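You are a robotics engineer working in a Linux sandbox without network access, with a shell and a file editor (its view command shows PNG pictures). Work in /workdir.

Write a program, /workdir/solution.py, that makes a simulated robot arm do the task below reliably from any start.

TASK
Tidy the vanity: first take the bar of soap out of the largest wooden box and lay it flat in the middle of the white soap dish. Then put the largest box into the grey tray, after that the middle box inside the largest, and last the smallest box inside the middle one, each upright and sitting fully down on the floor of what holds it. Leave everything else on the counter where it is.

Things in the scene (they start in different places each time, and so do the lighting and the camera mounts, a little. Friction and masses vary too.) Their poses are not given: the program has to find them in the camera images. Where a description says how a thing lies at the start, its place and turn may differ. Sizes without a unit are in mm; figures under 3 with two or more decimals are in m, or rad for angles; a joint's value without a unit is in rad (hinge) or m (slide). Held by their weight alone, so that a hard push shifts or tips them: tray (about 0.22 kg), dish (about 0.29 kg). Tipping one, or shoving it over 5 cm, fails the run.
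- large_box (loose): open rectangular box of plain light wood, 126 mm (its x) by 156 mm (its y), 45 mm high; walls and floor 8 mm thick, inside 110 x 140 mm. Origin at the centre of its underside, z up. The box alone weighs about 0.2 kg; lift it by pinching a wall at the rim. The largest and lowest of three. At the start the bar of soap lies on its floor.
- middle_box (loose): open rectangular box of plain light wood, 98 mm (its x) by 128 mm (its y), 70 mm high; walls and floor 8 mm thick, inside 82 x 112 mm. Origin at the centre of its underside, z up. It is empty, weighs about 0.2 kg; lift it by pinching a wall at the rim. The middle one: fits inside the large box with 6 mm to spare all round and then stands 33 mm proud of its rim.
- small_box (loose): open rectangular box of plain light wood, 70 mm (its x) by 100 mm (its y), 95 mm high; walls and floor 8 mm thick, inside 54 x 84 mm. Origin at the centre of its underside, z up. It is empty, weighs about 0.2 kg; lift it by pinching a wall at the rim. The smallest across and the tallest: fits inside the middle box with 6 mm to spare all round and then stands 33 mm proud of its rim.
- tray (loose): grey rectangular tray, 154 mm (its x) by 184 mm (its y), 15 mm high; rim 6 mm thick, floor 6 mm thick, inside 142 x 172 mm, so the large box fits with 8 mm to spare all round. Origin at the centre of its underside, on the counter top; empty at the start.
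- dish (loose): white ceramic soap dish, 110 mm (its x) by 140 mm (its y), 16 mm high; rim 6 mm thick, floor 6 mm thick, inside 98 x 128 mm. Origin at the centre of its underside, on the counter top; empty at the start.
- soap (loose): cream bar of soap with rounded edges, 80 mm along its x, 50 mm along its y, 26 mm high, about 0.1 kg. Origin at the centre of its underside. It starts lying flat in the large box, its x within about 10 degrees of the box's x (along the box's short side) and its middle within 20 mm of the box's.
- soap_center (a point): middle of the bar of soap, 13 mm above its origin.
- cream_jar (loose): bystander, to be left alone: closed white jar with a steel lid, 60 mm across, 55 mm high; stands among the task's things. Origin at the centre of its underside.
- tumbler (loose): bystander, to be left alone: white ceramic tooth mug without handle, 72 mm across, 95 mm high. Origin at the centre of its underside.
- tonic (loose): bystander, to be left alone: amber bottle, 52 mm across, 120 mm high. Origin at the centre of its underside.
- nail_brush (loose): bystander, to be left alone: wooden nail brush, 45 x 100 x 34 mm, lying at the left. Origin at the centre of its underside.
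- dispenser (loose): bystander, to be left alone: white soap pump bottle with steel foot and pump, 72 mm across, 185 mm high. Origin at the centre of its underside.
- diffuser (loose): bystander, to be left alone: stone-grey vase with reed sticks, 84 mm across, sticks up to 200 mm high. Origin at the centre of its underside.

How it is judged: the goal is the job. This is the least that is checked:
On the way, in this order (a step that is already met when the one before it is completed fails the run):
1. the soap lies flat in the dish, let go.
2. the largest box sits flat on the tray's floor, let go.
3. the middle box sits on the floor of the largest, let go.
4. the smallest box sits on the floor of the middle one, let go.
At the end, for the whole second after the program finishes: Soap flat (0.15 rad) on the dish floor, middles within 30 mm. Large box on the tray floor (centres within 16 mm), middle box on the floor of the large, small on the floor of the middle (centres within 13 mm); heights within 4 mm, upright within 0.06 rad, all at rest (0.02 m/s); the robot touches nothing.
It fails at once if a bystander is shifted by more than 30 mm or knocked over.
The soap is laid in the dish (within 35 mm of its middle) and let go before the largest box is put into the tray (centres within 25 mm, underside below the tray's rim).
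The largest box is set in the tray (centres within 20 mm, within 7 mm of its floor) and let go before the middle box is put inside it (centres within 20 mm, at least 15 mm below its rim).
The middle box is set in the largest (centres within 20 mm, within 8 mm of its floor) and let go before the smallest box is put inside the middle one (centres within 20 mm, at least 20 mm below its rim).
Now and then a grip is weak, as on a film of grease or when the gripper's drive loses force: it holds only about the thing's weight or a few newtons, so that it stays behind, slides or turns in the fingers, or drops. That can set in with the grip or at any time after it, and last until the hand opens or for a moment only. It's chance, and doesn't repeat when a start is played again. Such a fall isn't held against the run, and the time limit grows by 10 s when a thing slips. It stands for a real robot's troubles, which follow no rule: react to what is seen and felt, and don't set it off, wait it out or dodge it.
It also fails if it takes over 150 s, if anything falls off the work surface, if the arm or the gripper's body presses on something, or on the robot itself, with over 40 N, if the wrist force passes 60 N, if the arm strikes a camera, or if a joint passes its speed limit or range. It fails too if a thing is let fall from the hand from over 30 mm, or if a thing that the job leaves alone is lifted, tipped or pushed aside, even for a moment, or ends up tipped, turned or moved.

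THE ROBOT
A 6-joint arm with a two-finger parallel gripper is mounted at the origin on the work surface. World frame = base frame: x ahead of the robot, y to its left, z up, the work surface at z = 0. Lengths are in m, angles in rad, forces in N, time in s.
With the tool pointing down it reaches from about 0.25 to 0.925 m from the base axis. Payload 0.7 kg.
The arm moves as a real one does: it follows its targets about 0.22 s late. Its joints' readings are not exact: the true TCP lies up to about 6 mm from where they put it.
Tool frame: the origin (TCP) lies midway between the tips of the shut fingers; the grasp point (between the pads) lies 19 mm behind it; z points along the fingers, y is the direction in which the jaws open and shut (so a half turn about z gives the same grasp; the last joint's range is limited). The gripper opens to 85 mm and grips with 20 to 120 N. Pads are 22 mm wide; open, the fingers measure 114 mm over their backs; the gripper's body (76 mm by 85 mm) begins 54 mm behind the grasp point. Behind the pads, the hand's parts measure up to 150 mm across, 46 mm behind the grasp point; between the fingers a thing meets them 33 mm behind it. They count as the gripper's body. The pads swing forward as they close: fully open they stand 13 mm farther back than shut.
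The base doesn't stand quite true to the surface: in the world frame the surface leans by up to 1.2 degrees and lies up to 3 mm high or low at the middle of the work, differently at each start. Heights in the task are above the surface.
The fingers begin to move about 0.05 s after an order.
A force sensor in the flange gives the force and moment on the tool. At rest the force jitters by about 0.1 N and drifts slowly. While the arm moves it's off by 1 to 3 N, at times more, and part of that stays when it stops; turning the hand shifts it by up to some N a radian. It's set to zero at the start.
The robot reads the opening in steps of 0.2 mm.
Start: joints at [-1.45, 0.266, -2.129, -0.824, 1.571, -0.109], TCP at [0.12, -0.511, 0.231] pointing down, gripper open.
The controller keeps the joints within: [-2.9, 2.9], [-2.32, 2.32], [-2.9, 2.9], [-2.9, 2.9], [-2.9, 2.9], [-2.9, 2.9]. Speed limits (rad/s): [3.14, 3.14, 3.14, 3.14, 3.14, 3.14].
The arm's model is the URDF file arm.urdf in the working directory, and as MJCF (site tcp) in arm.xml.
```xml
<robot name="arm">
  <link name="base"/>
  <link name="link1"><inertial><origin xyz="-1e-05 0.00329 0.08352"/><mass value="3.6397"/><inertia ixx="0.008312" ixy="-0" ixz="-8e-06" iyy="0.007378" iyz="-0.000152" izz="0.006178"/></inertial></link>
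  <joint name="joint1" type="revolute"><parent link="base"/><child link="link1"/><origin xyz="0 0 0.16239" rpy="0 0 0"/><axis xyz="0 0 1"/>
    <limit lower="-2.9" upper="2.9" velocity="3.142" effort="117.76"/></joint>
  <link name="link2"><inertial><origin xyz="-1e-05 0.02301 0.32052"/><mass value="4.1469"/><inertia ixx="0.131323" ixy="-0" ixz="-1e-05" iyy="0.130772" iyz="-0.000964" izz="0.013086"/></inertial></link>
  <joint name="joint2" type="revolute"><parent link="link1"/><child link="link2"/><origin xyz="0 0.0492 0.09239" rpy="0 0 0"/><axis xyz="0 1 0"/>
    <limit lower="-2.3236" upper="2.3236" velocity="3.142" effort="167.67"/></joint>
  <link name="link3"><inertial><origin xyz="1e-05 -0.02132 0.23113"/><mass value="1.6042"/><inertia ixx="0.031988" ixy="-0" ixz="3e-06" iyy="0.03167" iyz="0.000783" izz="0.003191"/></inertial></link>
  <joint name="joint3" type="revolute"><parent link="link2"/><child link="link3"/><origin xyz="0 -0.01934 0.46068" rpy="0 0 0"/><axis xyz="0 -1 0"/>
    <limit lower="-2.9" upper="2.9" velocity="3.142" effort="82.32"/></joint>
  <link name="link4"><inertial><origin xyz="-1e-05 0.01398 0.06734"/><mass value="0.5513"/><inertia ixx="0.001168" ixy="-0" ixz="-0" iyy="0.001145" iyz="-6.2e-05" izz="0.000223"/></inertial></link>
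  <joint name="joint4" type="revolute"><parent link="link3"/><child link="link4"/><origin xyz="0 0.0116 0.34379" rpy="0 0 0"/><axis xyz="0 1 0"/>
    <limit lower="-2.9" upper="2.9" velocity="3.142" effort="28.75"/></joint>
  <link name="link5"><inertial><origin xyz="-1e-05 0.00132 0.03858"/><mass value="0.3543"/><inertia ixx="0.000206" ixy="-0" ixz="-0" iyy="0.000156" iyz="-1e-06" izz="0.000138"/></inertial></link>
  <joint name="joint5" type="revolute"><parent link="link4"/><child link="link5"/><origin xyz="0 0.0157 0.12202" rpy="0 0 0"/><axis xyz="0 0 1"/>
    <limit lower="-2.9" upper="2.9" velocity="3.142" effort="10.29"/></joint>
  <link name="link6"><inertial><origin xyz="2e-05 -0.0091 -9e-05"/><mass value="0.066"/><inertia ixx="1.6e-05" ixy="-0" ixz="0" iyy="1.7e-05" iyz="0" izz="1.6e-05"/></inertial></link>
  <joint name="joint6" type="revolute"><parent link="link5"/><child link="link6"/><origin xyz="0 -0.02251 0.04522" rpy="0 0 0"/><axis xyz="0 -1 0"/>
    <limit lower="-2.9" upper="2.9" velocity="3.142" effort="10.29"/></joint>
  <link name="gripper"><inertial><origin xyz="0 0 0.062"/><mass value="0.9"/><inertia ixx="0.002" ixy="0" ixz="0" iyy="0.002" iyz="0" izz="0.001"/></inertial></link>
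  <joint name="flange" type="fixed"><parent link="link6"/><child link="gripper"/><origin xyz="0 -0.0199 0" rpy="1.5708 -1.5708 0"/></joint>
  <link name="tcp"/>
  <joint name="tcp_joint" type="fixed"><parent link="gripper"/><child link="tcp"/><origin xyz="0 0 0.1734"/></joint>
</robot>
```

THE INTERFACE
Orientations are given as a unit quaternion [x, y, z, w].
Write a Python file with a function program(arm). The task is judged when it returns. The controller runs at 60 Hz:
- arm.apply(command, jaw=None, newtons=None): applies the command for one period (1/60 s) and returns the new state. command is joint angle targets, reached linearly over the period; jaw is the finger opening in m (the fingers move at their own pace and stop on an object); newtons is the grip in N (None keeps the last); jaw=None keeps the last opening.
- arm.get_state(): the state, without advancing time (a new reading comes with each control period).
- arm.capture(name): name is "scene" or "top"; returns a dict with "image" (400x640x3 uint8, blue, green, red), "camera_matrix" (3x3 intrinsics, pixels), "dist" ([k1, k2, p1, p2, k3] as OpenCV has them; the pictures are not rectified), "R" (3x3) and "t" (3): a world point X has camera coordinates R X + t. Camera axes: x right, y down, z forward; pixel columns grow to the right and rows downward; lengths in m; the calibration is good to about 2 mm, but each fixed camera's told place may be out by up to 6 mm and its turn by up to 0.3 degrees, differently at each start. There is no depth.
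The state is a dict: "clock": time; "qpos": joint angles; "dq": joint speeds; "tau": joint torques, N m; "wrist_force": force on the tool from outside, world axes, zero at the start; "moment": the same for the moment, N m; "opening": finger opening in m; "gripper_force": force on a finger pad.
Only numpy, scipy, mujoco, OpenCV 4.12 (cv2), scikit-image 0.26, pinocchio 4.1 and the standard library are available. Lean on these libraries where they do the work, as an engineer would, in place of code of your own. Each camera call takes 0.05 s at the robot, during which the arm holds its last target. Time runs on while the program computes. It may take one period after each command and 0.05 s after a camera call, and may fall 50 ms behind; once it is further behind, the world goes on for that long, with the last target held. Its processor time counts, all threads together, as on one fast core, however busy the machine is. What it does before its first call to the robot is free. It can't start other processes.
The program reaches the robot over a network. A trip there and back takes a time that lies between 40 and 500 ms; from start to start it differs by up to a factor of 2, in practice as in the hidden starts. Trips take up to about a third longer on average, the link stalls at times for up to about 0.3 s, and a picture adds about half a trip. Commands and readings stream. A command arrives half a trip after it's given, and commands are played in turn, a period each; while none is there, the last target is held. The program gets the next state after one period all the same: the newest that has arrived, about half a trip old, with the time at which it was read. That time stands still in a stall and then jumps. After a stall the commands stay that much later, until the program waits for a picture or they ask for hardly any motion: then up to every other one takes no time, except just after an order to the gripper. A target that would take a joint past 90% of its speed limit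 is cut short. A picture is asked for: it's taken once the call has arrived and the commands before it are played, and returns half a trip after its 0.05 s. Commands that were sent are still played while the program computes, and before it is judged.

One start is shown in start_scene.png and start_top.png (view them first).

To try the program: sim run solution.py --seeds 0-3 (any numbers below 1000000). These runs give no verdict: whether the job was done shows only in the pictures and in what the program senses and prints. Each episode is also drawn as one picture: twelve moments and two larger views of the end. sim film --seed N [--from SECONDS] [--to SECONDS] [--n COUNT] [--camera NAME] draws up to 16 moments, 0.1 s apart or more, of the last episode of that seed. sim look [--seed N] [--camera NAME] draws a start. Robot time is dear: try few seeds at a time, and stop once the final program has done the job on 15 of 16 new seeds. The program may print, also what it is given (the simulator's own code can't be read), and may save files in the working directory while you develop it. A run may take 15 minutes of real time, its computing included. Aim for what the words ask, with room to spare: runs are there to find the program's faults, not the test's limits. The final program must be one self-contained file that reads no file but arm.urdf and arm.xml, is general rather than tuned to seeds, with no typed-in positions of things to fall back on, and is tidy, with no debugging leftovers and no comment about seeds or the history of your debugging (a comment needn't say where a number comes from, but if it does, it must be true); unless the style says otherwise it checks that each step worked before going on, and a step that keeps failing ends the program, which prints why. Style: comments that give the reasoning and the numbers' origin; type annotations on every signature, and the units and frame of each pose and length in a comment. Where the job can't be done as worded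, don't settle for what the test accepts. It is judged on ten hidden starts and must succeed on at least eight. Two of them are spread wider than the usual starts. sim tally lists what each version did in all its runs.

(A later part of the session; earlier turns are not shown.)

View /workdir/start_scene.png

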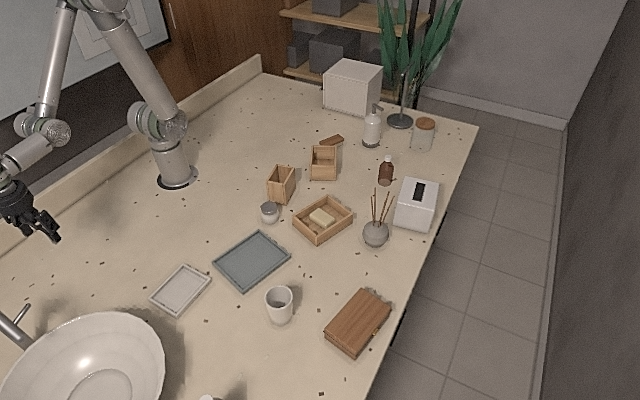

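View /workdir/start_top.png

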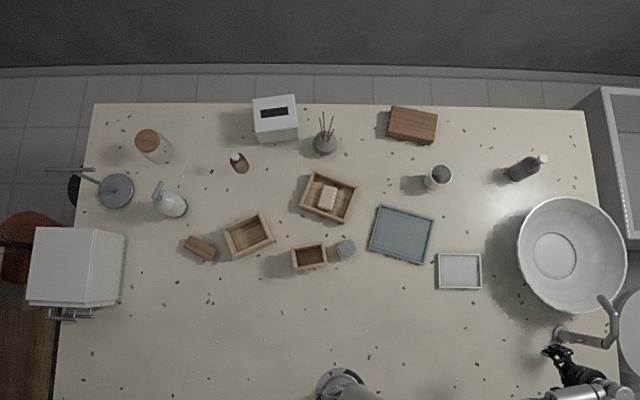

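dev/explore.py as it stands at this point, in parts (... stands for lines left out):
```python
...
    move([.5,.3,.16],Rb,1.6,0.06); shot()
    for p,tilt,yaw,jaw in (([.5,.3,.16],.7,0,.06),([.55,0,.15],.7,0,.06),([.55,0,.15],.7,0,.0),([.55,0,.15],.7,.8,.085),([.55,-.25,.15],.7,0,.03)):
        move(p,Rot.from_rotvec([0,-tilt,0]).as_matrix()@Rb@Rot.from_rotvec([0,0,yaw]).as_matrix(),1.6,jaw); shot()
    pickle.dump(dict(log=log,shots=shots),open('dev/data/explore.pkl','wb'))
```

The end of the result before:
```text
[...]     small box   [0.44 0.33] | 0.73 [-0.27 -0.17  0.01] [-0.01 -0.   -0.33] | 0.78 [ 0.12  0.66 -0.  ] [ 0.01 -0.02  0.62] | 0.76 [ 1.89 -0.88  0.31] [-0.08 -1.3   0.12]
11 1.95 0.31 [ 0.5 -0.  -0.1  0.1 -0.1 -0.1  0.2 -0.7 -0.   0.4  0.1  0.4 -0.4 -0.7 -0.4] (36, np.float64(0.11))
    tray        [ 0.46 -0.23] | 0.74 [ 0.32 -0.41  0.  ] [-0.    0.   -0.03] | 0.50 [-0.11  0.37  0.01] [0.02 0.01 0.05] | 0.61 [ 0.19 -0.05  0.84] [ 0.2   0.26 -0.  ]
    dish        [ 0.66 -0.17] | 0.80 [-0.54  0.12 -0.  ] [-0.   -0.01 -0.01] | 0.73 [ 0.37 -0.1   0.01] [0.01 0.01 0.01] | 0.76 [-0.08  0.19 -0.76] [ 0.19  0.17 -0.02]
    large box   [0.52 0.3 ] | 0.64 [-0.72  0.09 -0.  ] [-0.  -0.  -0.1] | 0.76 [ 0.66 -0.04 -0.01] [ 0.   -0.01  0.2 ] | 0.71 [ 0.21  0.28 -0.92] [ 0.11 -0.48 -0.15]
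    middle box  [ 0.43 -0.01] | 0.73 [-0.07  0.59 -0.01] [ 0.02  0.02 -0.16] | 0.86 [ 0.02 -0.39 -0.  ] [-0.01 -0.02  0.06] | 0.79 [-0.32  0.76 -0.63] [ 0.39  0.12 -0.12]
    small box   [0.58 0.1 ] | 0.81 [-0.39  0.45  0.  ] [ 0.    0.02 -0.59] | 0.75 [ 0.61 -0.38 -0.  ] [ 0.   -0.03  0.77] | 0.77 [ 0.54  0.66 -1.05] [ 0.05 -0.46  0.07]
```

```bash
cd /workdir; python - <<'E'
p='dev/h.py';s=open(p).read()
s=s.replace("for a,h in zip(o.pixels,o.halves):","for a,h,c,n in zip(o.pixels,o.halves,o.channels,o.normals):").replace("(255,0,0),1,cv2.LINE_AA,4)","(255,0,0) if c else (0,0,255),1,cv2.LINE_AA,4); cv2.line(im,f(a),f(a+n*.6),(0,200,0),1,cv2.LINE_AA,4)")
open(p,'w').write(s)
E
cat > dev/t2.py <<'E'
from h import *
ims=[]
for s,sh in((10,TRAY),(5,TRAY),(1,LARGE),(8,LARGE)):
    D=pickle.load(open(f'dev/data/s{s}.pkl','rb'));V=mk(D)
    c,lay=calibrate(V,spot_containers(V))
    for v in V:
        u,w=v.camera.project(transform(lay[sh],np.array([0,0,sh.height/2]))).astype(int); b=(u-40,w-40,u+40,w+40)
        cr=lambda a:cv2.cvtColor(cv2.resize(np.clip(a,0,255).astype('uint8')[b[1]:b[3],b[0]:b[2]],None,fx=6,fy=6,interpolation=0),8)
        ims+=[overlay(v,lay,b,6),cr(v.channels[1]*400+110)]
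sheet(ims,4,'/tmp/a.png')
E
python dev/t2.py
```

View /tmp/a.png

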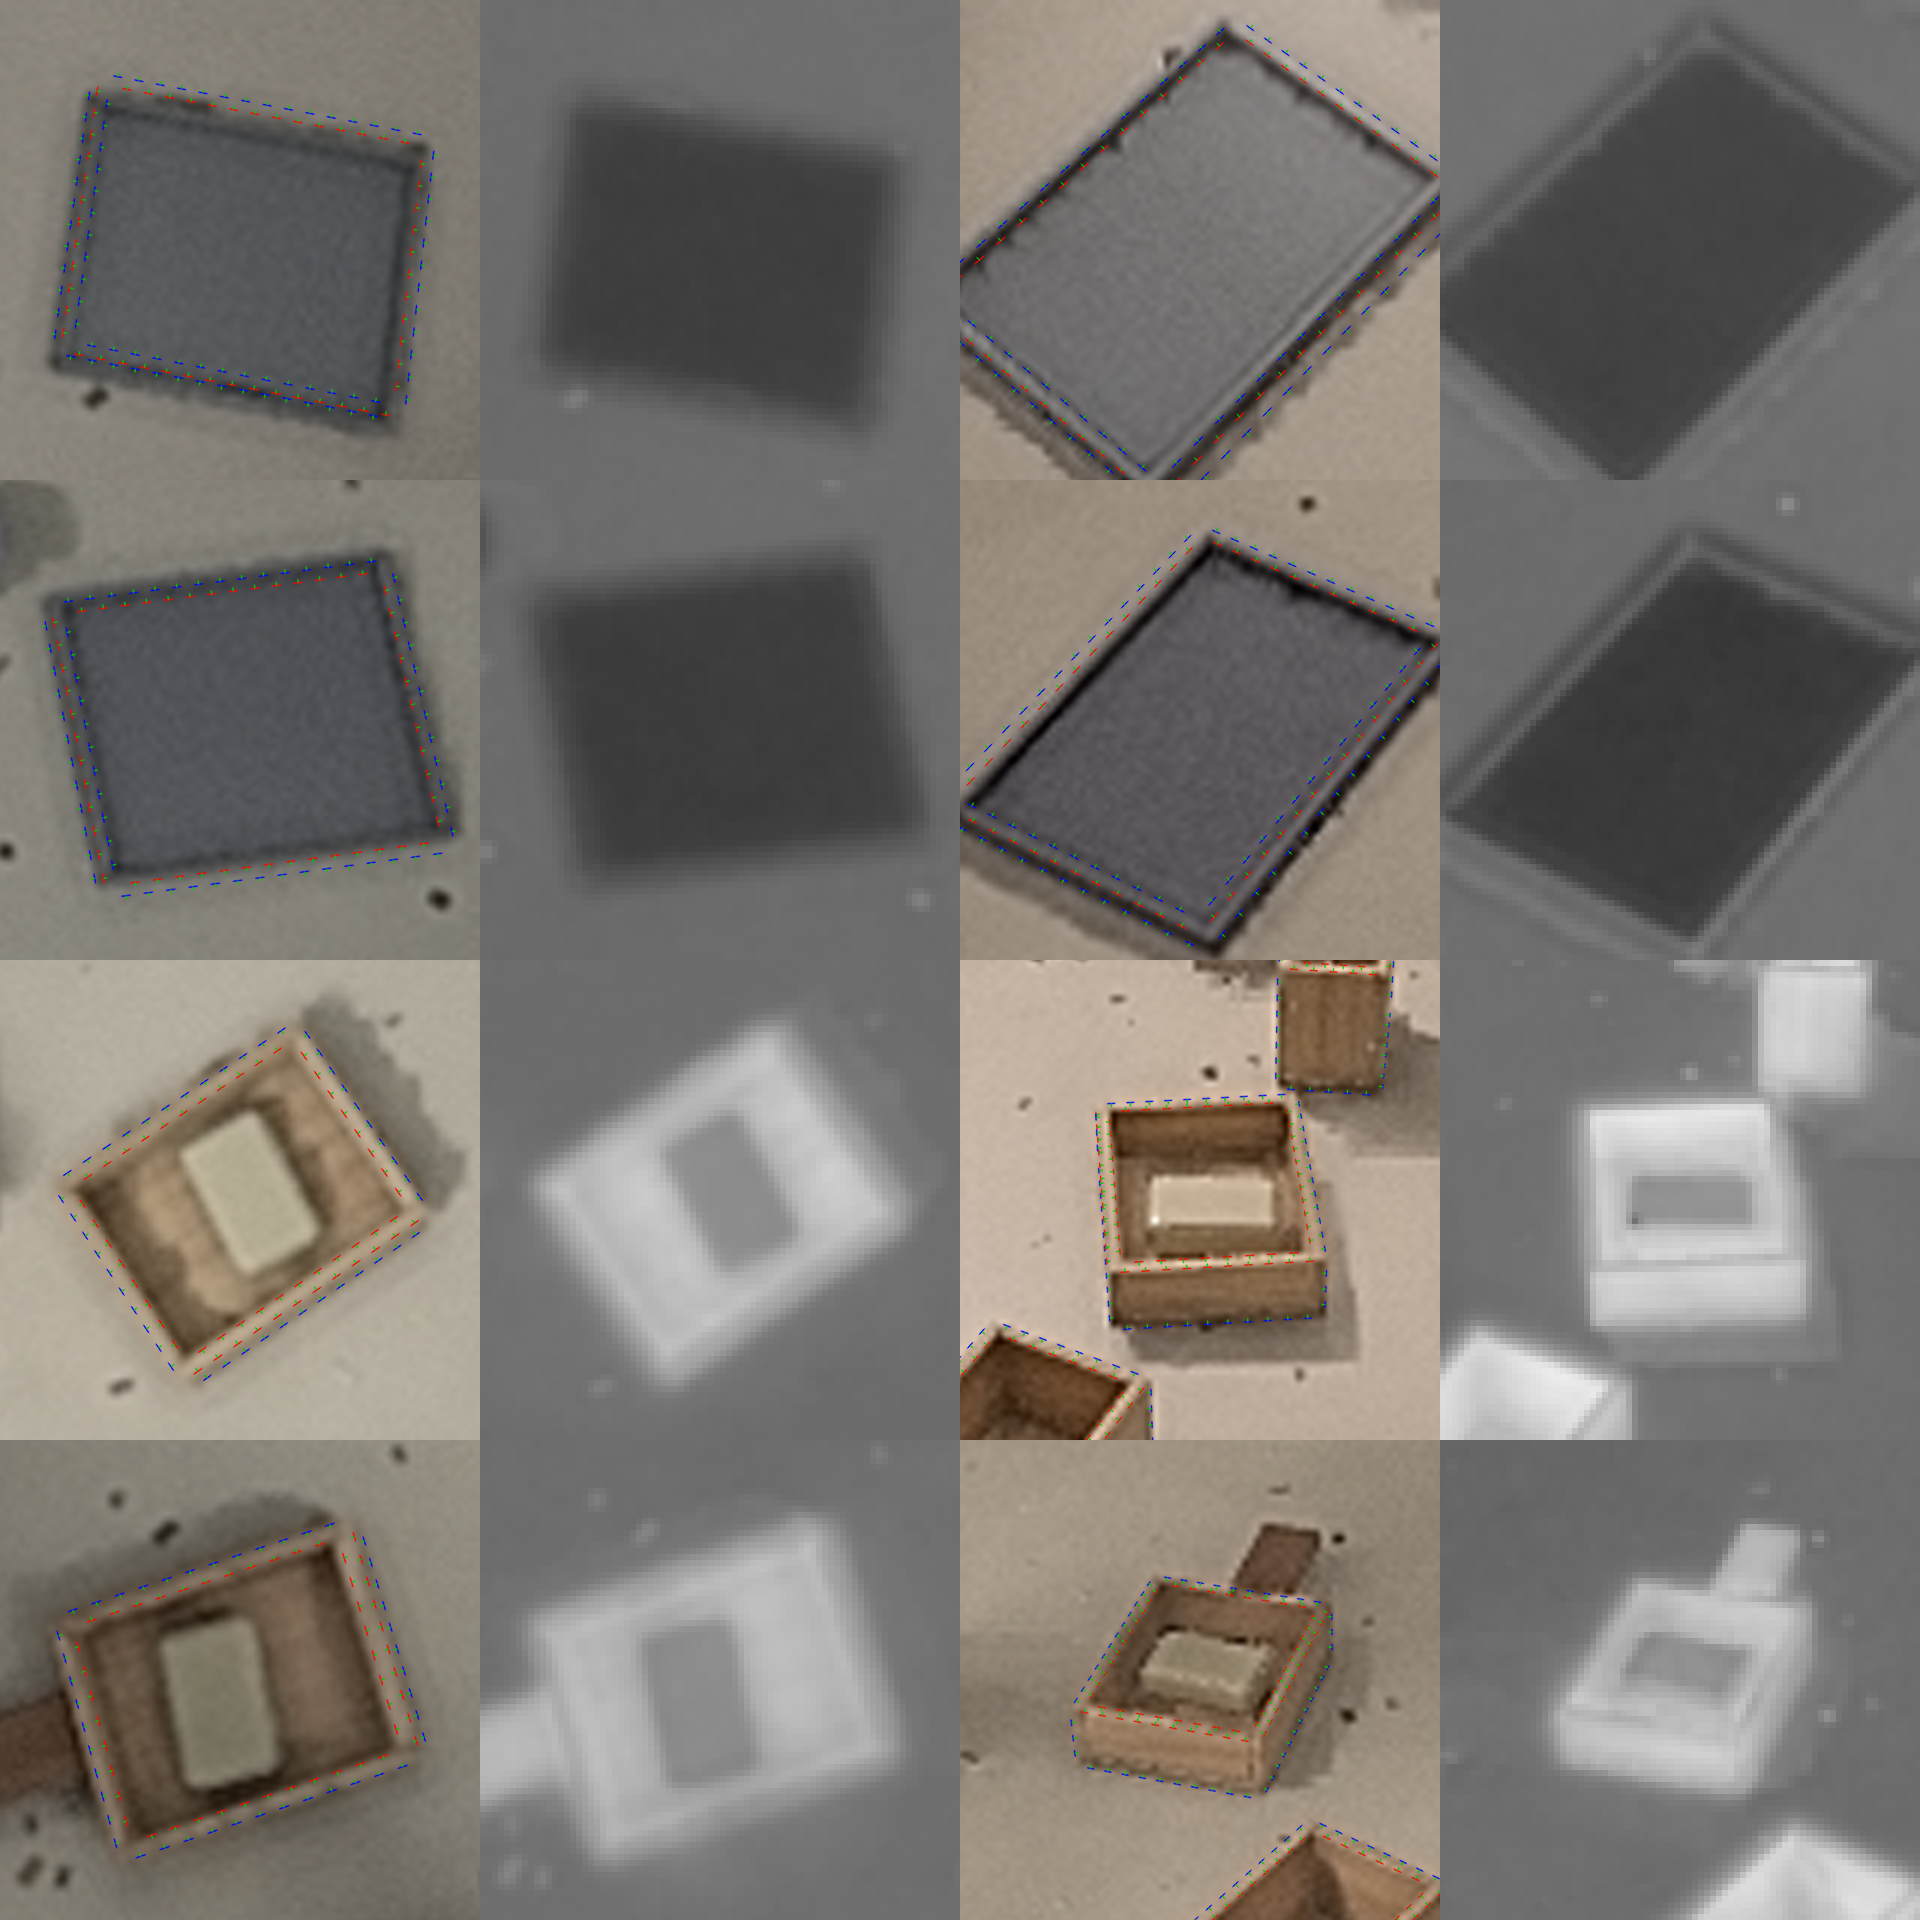

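```bash
cd /workdir; python - <<'E'
p='dev/parts/2_vision.py';s=open(p).read()
a=s.index("    outer = np.abs(points");b=s.index("    normals = halves[:, ::-1]")
s=s[:a]+'''    outer = np.abs(points[:, :2] / shape.bounds[1, :2]).max(1) > 0.95
    crease = (faces * (eye - points) > 0).sum(1) == 2  # Both faces are in view.
    silhouette = outer & ~crease & (behind != shape.tint)
    on_rim = faces[:, 2] > 0
    keep &= silhouette | on_rim
    if shape in (TRAY, DISH):  # Their floors are as bright as their rims.
        keep &= silhouette | crease
    if shape is DISH:  # Its shaded sides have no tint.
        keep &= on_rim
    # The tray is too dark for a tint to show, but stands out by its darkness.
    tinted = silhouette & (shape is not TRAY)
    inward = np.where(silhouette[:, None], inward * shape.tint, inward * [1, 1, 0])
'''+s[b:]
s=s.replace('''        """Distances (px) from these edges to where a pose would put them."""
        return ((self.camera.project(transform(pose, self.points)) - self.pixels)
                * self.normals).sum(1)
''','''        """Distances (px) from these edges to where a pose would put them. The cameras blur
        colour about twice as much as brightness, so distances in tint count half."""
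        gaps = self.camera.project(transform(pose, self.points)) - self.pixels
        return (gaps * self.normals).sum(1) / np.where(self.channels == TINT, 2, 1)
''')
s=s.replace("for pairing, reach in ((0, 1.5), (2.5, 2.0), (1.2, 1.5)):","for pairing, reach in ((0, 1.5), (4.0, 2.0), (2.0, 2.0), (1.0, 1.5)):")
a=s.index("def locate_hand")
s=s[:a]+'''def search(views: Sequence[View], shape: Shape, guesses: Iterable[Pose], shifts: Array,
           others: Layout) -> list[Fit]:
    """Each guess at the one of the `shifts` (m, world) that suits the pictures best,
    best first. The support is the mean edge evidence over all views."""
    fits = []
    for guess in guesses:
        middle = transform(guess, np.array([0, 0, shape.height / 2]))
        scores, pieces = np.zeros(len(shifts)), 0
        for view in views:
            outline = expected_outline(view, shape, guess, others)
            moves = view.camera.project(middle + shifts) - view.camera.project(middle)
            reach = int(np.abs(moves).max()) + 1
            scores += len(outline.pixels) * ndimage.map_coordinates(
                match_map(view, outline, reach), moves.T[::-1] + reach, order=1)
            pieces += len(outline.pixels)
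        fits.append(Fit(shifted(guess, shifts[scores.argmax()]), scores.max() / max(pieces, 1)))
    return sorted(fits, key=lambda fit: -fit.support)


def shift_grid(across: float, up: float, step: float) -> Array:
    """Shifts (m, world) of up to `across` in x and y and `up` in z, either way."""
    axes = [step * np.arange(-round(r / step), round(r / step) + 1) for r in (across, across, up)]
    return np.stack(np.meshgrid(*axes), -1).reshape(-1, 3)


def turned(pose: Pose, degrees: Iterable[float]) -> list[Pose]:
    """The pose turned about its own z axis by each of the angles."""
    return [pose @ make_pose(turn=(0, 0, np.radians(angle))) for angle in degrees]


'''+s[a:]
s+='''

def map_obstacles(views: Sequence[View], layout: Layout) -> Array:
    """Height (m) of everything but the task's things, on the terrain grid (world).

    A point in the air is free if either camera sees bare counter through it, or the top
    one a known thing. What remains holds every bystander, and errs on the large side."""
    solid = []
    for view in views:
        brightness, tint = view.channels
        # Thin reeds show only as dark lines; the counter's flecks do too, but are short.
        dark = cv2.morphologyEx(brightness, cv2.MORPH_BLACKHAT, np.ones((5, 5))) > 0.15
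        marks = (dark | (np.abs(tint) > 0.035 * np.sqrt(brightness))).astype(np.uint8)
        marks[view.robot > 0] = 0
        _, labels, stats, _ = cv2.connectedComponentsWithStats(marks)
        marks *= stats[labels, 2:4].max(2) > 9
        solid.append(cv2.morphologyEx(marks, cv2.MORPH_CLOSE, np.ones((5, 5))))
    known = views[0].draw(transform(pose, corners(*shape.bounds)) for shape, pose in layout.items())
    solid[0][cv2.dilate(known, np.ones((7, 7))) > 0] = 0  # Their colour bleeds out by 3 px.
    solid[0] = cv2.dilate(solid[0], np.ones((3, 3))) & cv2.dilate(
        cv2.morphologyEx(solid[0], cv2.MORPH_OPEN, np.ones((3, 3))), np.ones((3, 3))) | solid[0] * (
        cv2.dilate(known, np.ones((15, 15))) == 0)
    heights = np.zeros(GRID_SIZE)
    for z in np.arange(0.01, 0.23, 0.01):  # The tallest bystander is 0.2 m high.
        cells = np.array([[0, CELL, GRID_ORIGIN[0]], [CELL, 0, GRID_ORIGIN[1]], [0, 0, z], [0, 0, 1]])
        seen = [cv2.warpPerspective(mask, view.camera.matrix @ np.linalg.inv(view.camera.pose)[:3] @ cells,
                                    GRID_SIZE[::-1], flags=cv2.INTER_NEAREST | cv2.WARP_INVERSE_MAP,
                                    borderValue=1) for view, mask in zip(views, solid)]
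        heights[(seen[0] & seen[1]) > 0] = z + 0.005
    return heights


CELL = 0.005
GRID_ORIGIN = np.array([0.0, -0.7])
GRID_SIZE = (200, 280)
'''
open(p,'w').write(s)
E
cat > dev/t1.py <<'E'
from h import *
ims=[];hs=[]
for s in range(12):
    D=pickle.load(open(f'dev/data/s{s}.pkl','rb'))
    t=time.process_time();V=mk(D)
    r=spot_containers(V);t1=time.process_time()
    c,lay=calibrate(V,r);t2=time.process_time()
    for v in V: v.camera.pose=between(c,v.camera.pose)
    lay={k:between(c,p) for k,p in lay.items()}
    g=search(V,SOAP,turned(raised(lay[LARGE],.008),range(-24,25,4)),shift_grid(.03,0,.002),lay)[0]
    so=fit_pose(V,SOAP,g.pose,lay,ON_SURFACE); lay[SOAP]=so.pose
    H=map_obstacles(V,lay);t3=time.process_time()
    print(s,f'{t1-t:.2f} {t2-t1:.2f} {t3-t2:.2f}',DBG.pop(),DBG.pop(),between(lay[LARGE],so.pose)[:2,3]*1e3)
    for sh,p in lay.items():
        f=[fit_pose([v],sh,search([v],sh,turned(p,(-2,0,2)),shift_grid(.01,0,.001),lay)[0].pose,lay,ON_SURFACE) for v in V]
        print('   ',sh.name.ljust(11),p[:2,3],*[f'| {k.support:.2f} {(k.pose-p)[:2,3]*1e3} {np.degrees(turn_of(between(p,k.pose)))[2]:.1f}' for k in f])
    v=V[0];cells=np.array([[0,CELL,0],[CELL,0,-.7],[0,0,0],[0,0,1]])
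    o=cv2.warpPerspective(v.image.astype('uint8'),v.camera.matrix@np.linalg.inv(v.camera.pose)[:3]@cells,GRID_SIZE[::-1],flags=cv2.WARP_INVERSE_MAP+1)
    col=cv2.applyColorMap((H/.23*255).astype('uint8'),cv2.COLORMAP_JET);o[H>0]=(o*.3+col*.7)[H>0]
    hs.append(cv2.resize(o[::-1,::-1],None,fx=2,fy=2))
sheet(hs,4,'/tmp/a.png')
E
cat > dev/t3.py <<'E'
from h import *
D=pickle.load(open('dev/data/explore.pkl','rb'))['shots']
V=mk(D[0]);c,lay=calibrate(V,spot_containers(V));cams=[v.camera for v in V];ims=[]
for sh in D[1:]:
    V=mk(sh,cams);T=kin.forward(sh['s']['qpos']);op=min(sh['s']['opening'],.085);DBG.clear()
    t=time.time();d=locate_hand(V,T,op);print(T[:3,3],None if d is None else d*1e3,DBG,time.time()-t)
    if d is not None:T=shifted(T,d)
    for v in V:
        m=v.draw([transform(T,p) for p in hand_parts(op)],4);im=cv2.resize(v.image,None,fx=4,fy=4,interpolation=2).clip(0,255).astype('uint8')
        cv2.drawContours(im,cv2.findContours(m,1,1)[0],-1,(0,0,255));cv2.drawContours(im,cv2.findContours(cv2.resize(v.arm,None,fx=4,fy=4),1,1)[0],-1,(255,0,0))
        ims.append(cv2.getRectSubPix(im,(480,480),tuple(v.camera.project(transform(T,np.array([0,0,-.1])))*4)))
sheet(ims,4,'/tmp/b.png')
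E
sh dev/build.sh; OMP_NUM_THREADS=1 python dev/t1.py; python dev/t3.py
```

View /tmp/a.png

View /tmp/b.png

```text
0 1.67 0.53 0.11 [ 0.5  0.4 -0.1 -0.6 -0.1  0.2  0.7  0.7  1.  -1.7  0.6  0.   0.8  1.1  0.2] (42, np.float64(0.1)) [-6.47  7.93]
    tray        [ 0.71 -0.01] | 0.66 [ 9.91 -2.03] -0.0 | 0.82 [-0.65  0.27] -0.0
    dish        [ 0.35 -0.28] | 1.00 [-0.19  0.34] 0.2 | 1.00 [ 0.22 -0.38] -0.1
    large box   [ 0.44 -0.01] | 0.78 [-0.06  0.38] 0.2 | 0.90 [ 0.2 -0.2] -0.2
    middle box  [0.64 0.29] | 0.99 [-0.19 -0.18] -0.2 | 0.95 [0.16 0.4 ] 0.1
    small box   [0.49 0.25] | 0.85 [-0.2   0.02] 0.2 | 0.95 [0.09 0.12] -0.3
    soap        [0.44 0.  ] | 0.83 [0.27 0.43] 0.3 | 0.83 [ 0.5  -1.22] -1.2
1 2.25 0.66 0.11 [ 1.2 -0.8 -0.3  0.5  0.1 -0.1 -0.1 -1.1  1.   0.   0.2  0.2 -0.4  0.1  1.6] (42, np.float64(0.11)) [ 1.42 -5.82]
    tray        [ 0.53 -0.37] | 0.68 [ 0.11 -0.01] -0.1 | 0.81 [-0.06 -0.04] 0.1
    dish        [ 0.68 -0.07] | 1.00 [-0.24  0.47] -0.1 | 1.00 [ 0.31 -0.75] 0.0
    large box   [0.51 0.2 ] | 0.84 [-0.78  0.66] -0.1 | 0.85 [0.62 0.22] 0.4
    middle box  [ 0.52 -0.05] | 0.67 [-0.15  0.2 ] 0.0 | 0.82 [ 0.13 -0.06] 0.1
    small box   [0.49 0.41] | 0.92 [0.12 0.12] -0.2 | 0.90 [-0.09 -0.75] 0.5
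    soap        [0.51 0.2 ] | 1.00 [ 0.2  -0.15] 0.2 | 0.83 [-0.98  0.88] -0.2
2 1.92 0.51 0.10 [ 0.3  0.6  0.7 -1.  -0.9  0.4  0.6 -0.5 -0.7 -1.   0.1  0.3 -0.1  1.6 -0.4] (49, np.float64(0.1)) [ 1.5  -1.93]
    tray        [ 0.51 -0.3 ] | 0.56 [-1.48  0.74] 0.1 | 0.86 [ 1.05 10.62] -0.1
    dish        [ 0.63 -0.05] | 1.00 [-0.12  0.27] 0.1 | 1.00 [ 0.12 -0.32] -0.1
    large box   [0.37 0.23] | 0.90 [-0.32  0.13] -0.1 | 0.90 [0.4  0.12] 0.1
    middle box  [0.64 0.29] | 0.98 [-0.27 -0.03] -0.2 | 0.83 [0.38 0.18] 0.2
    small box   [0.48 0.05] | 0.92 [-0.15 -0.08] -0.0 | 0.93 [0.12 0.17] 0.2
    soap        [0.37 0.22] | 0.94 [ 0.04 -0.12] -0.6 | 0.94 [-0.13  0.81] 0.2
3 1.51 0.41 0.10 [-0.2  0.3  0.2 -0.4 -0.9 -0.3  0.1 -0.8 -1.4  0.3 -0.1  0.8 -0.8  0.4 -1.8] (44, np.float64(0.11)) [2.87 9.02]
    tray        [ 0.63 -0.06] | 0.52 [0.51 0.72] 0.1 | 0.90 [0.01 0.14] -0.0
    dish        [ 0.41 -0.25] | 1.00 [-0.59  0.29] 0.1 | 1.00 [ 0.78 -0.34] -0.2
    large box   [0.67 0.18] | 0.82 [-0.36  0.24] -0.0 | 0.72 [0.54 0.19] 0.1
    middle box  [0.47 0.09] | 0.86 [-0.04  0.83] -0.2 | 0.87 [ 0.28 -0.17] 0.4
    small box   [0.44 0.31] | 0.88 [0.05 0.07] -0.5 | 0.92 [0.16 0.  ] 0.7
    soap        [0.67 0.19] | 1.00 [-0.69 -0.04] 0.4 | 0.78 [ 0.98 -1.17] -1.6
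4 2.08 0.26 0.07 [ 0.1 -0.4 -0.5  0.3 -0.4 -1.5 -0.3  0.9  1.1 -1.1  1.2  0.8  0.6 -0.5  1.3] (44, np.float64(0.09)) [ 2.59 15.31]
    tray        [ 0.67 -0.23] | 0.69 [-0.33  0.29] -0.1 | 0.72 [ 0.27 -0.22] 0.0
    dish        [ 0.42 -0.42] | 0.88 [0.09 0.05] 0.0 | 0.98 [-0.08 -0.03] 0.0
    large box   [0.43 0.38] | 0.91 [-0.14  0.01] 0.1 | 0.89 [ 0.14 -0.11] -0.1
    middle box  [0.61 0.25] | 0.92 [-0.09  0.25] -0.1 | 0.89 [ 0.16 -0.51] 0.1
    small box   [ 0.5  -0.02] | 0.95 [-0.11  0.14] 0.0 | 0.97 [ 0.19 -0.1 ] -0.0
    soap        [0.44 0.4 ] | 0.94 [0.01 0.07] -0.5 | 0.83 [-3.39  0.68] -0.3
5 1.69 0.64 0.10 [ 0.  -0.7 -1.1 -0.2 -0.  -1.7 -0.4 -0.4  0.  -0.1  1.3  0.8 -1.   1.4  0.3] (45, np.float64(0.14)) [ 2.89 16.1 ]
    tray        [ 0.38 -0.34] | 0.59 [ 0.25 -0.06] -0.1 | 0.77 [-0.49  9.81] 0.1
    dish        [ 0.64 -0.14] | 1.00 [-0.19  0.28] -0.1 | 1.00 [ 0.17 -0.35] 0.1
    large box   [ 0.47 -0.03] | 0.72 [-0.29  0.12] -0.1 | 0.82 [ 0.25 -0.08] 0.2
    middle box  [0.47 0.44] | 0.77 [-0.38  0.15] 0.0 | 0.86 [ 0.25 -0.13] 0.1
    small box   [0.58 0.21] | 0.88 [ 0.07 -0.  ] -0.2 | 0.86 [-0.11  0.15] 0.2
    soap        [ 0.47 -0.01] | 1.00 [0.01 0.11] -0.2 | 0.67 [0.01 0.06] 2.2
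6 1.81 0.53 0.10 [ 0.3 -0.1  0.8  0.2 -0.8  0.  -0.1 -0.2  0.3 -0.9 -0.2  0.4  0.6  0.   1.3] (42, np.float64(0.1)) [ 2.1  11.61]
    tray        [ 0.64 -0.16] | 0.51 [-0.85 -1.59] -0.0 | 0.91 [ 0.11 -0.01] 0.0
    dish        [ 0.47 -0.39] | 0.84 [0.36 0.07] -0.2 | 1.00 [-0.26 -0.06] 0.2
    large box   [0.55 0.05] | 0.81 [-0.48  0.18] -0.1 | 0.87 [ 0.49 -0.11] -0.0
    middle box  [0.58 0.4 ] | 0.60 [-7.49 -0.28] 0.6 | 0.80 [ 0.45 -0.87] 0.1
    small box   [0.55 0.22] | 0.94 [-0.05  0.26] -0.0 | 0.77 [ 0.01 -0.17] 0.1
    soap        [0.55 0.06] | 1.00 [0.08 0.28] -0.6 | 0.78 [ 2.9  -4.49] -3.6
7 1.33 0.33 0.06 [ 0.3 -0.7 -0.3 -1.2 -0.6  1.  -0.5 -0.6  0.  -1.4 -0.3 -1.2 -0.6  1.5 -0.9] (39, np.float64(0.14)) [1.09 0.96]
    tray        [ 0.68 -0.22] | 0.67 [-0.05  0.15] 0.3 | 0.96 [ 0.11 -0.05] -0.1
    dish        [ 0.54 -0.44] | 1.00 [-0.24  0.68] 0.0 | 1.00 [ 0.17 -0.35] -0.0
    large box   [ 0.51 -0.05] | 0.86 [-0.34  0.43] -0.0 | 0.95 [ 0.59 -0.28] 0.0
    middle box  [0.66 0.17] | 0.86 [-0.23  0.25] 0.1 | 0.76 [ 0.04 -0.05] -0.2
    small box   [0.51 0.29] | 0.98 [-0.16  0.18] -0.2 | 0.86 [ 0.33 -0.3 ] 0.3
    soap        [ 0.51 -0.05] | 0.94 [-0.37  0.58] -0.9 | 0.94 [-0.17 -2.04] -2.1
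8 1.29 0.31 0.06 [-0.5 -0.3  1.1  0.4  0.  -0.6 -0.8 -0.6 -0.7  1.2 -0.1  0.   0.1 -0.3  0.7] (36, np.float64(0.12)) [-3.74 11.41]
    tray        [ 0.4  -0.39] | 0.58 [-0.81 -0.43] -0.0 | 0.82 [0.16 0.26] -0.2
    dish        [ 0.61 -0.22] | 1.00 [-0.3   0.79] 0.0 | 1.00 [ 0.31 -0.61] -0.1
    large box   [0.35 0.3 ] | 0.67 [-1.05  1.69] 0.2 | 0.86 [ 0.69 -0.45] 0.1
    middle box  [0.55 0.09] | 0.71 [-0.17 -0.24] -0.1 | 0.90 [ 0.01 -0.  ] 0.2
    small box   [0.68 0.19] | 0.75 [0.39 0.18] -0.5 | 0.82 [-0.46 -0.31] -0.0
    soap        [0.35 0.31] | 1.00 [-0.04  0.18] -0.3 | 0.83 [ 3.58 -1.69] 1.6
9 1.37 0.57 0.07 [ 0.4  1.1 -0.1 -0.  -0.8  0.   1.2  0.4 -0.1 -1.   0.6  0.9  0.3 -0.6  1.2] (40, np.float64(0.09)) [ -6.76 -13.52]
    tray        [ 0.41 -0.26] | 0.69 [ 4.9  -9.73] 0.4 | 0.82 [0.08 0.35] -0.0
    dish        [ 0.71 -0.08] | 1.00 [0.09 0.22] -0.0 | 1.00 [-0.07 -0.23] 0.0
    large box   [0.65 0.28] | 0.88 [-0.43 -0.02] -0.1 | 0.81 [0.29 0.37] 0.0
    middle box  [0.39 0.24] | 0.86 [ 0.14 -0.01] -0.3 | 0.91 [-0.21  0.1 ] 0.4
    small box   [0.43 0.05] | 0.72 [-0.03 -0.13] 0.2 | 0.92 [-0.06  0.04] -0.4
    soap        [0.64 0.27] | 0.94 [-0.05 -0.08] -0.2 | 0.56 [ 3.11 -0.34] -0.0
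10 1.19 0.35 0.06 [-0.5 -0.5 -0.1  0.7 -0.1 -0.9 -0.7  0.7  0.2 -0.4  0.   0.4  0.3  0.7  1.2] (36, np.float64(0.11)) [ 0.27 11.7 ]
    tray        [ 0.48 -0.37] | 0.65 [10.35 -2.32] -0.3 | 0.71 [0.08 0.85] -0.1
    dish        [ 0.7  -0.17] | 1.00 [-0.06  0.36] -0.1 | 0.98 [ 0.05 -0.43] 0.2
    large box   [0.53 0.16] | 0.75 [-0.46  0.34] -0.3 | 0.84 [ 0.21 -0.04] 0.1
    middle box  [0.67 0.09] | 0.84 [0.09 0.26] 0.1 | 0.91 [-0.08  0.06] -0.0
    small box   [0.44 0.33] | 0.82 [-0.65  0.17] -0.1 | 0.82 [-0.02  0.11] 0.1
    soap        [0.53 0.17] | 0.94 [0.   0.26] -0.8 | 0.61 [1.69 0.56] -0.1
11 1.31 0.28 0.06 [ 0.5 -0.  -0.1  0.1 -0.2 -0.1  0.2 -0.7  0.   0.4  0.1  0.4 -0.4 -0.7 -0.3] (36, np.float64(0.11)) [ -3.5  -15.09]
    tray        [ 0.46 -0.23] | 0.59 [-0.3  -0.02] -0.0 | 0.80 [0.09 0.09] -0.0
    dish        [ 0.66 -0.17] | 1.00 [-0.62  0.34] -0.0 | 1.00 [ 0.39 -0.25] 0.1
    large box   [0.52 0.3 ] | 0.90 [-0.57 -0.04] -0.1 | 0.86 [0.66 0.03] 0.1
    middle box  [ 0.43 -0.01] | 0.90 [0.07 0.38] -0.0 | 0.90 [-0.09 -0.36] 0.0
    small box   [0.58 0.1 ] | 0.93 [-0.24  0.5 ] -0.4 | 0.89 [ 0.33 -0.39] 0.5
    soap        [0.5  0.29] | 0.94 [-0.25 -0.33] 1.2 | 0.94 [ 0.45 -0.15] -1.5
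[ 0.42 -0.3   0.1 ] None [(0.3, array([ 4.44, -0.33])), (0.49, array([ 0.44, -1.56])), np.float64(2.55)] 0.019805431365966797
[0.45 0.05 0.15] [-2.48  3.12 -0.37] [(0.3, array([-1.11,  1.  ])), (0.52, array([-0.11, -0.67])), np.float64(0.03)] 0.017090559005737305
[0.5  0.3  0.16] [-2.63  3.27 -1.2 ] [(0.23, array([-1.11,  1.11])), (0.49, array([-0.22, -0.33])), np.float64(0.05)] 0.01765298843383789
[0.5  0.3  0.16] [-5.44  4.12 -3.22] [(0.37, array([-1.11,  2.44])), (0.5, array([-0.44, -0.22])), np.float64(0.48)] 0.018003463745117188
[0.55 0.   0.15] [-5.79  4.67 -4.75] [(0.47, array([-1.33,  2.89])), (0.54, array([-0.11, -0.33])), np.float64(0.87)] 0.019167423248291016
[0.55 0.   0.15] [-1.97  3.97 -3.15] [(0.46, array([-1.56,  0.89])), (0.51, array([ 0.11, -0.11])), np.float64(0.13)] 0.022693157196044922
[ 0.55 -0.    0.15] [-4.62  5.65 -7.5 ] [(0.38, array([-1.89,  2.56])), (0.61, array([0.33, 0.33])), np.float64(0.68)] 0.0241701602935791
[ 0.55 -0.25  0.15] [-4.16  4.9  -4.49] [(0.41, array([-2.,  2.])), (0.54, array([ 0.33, -0.67])), np.float64(0.29)] 0.024029254913330078
```

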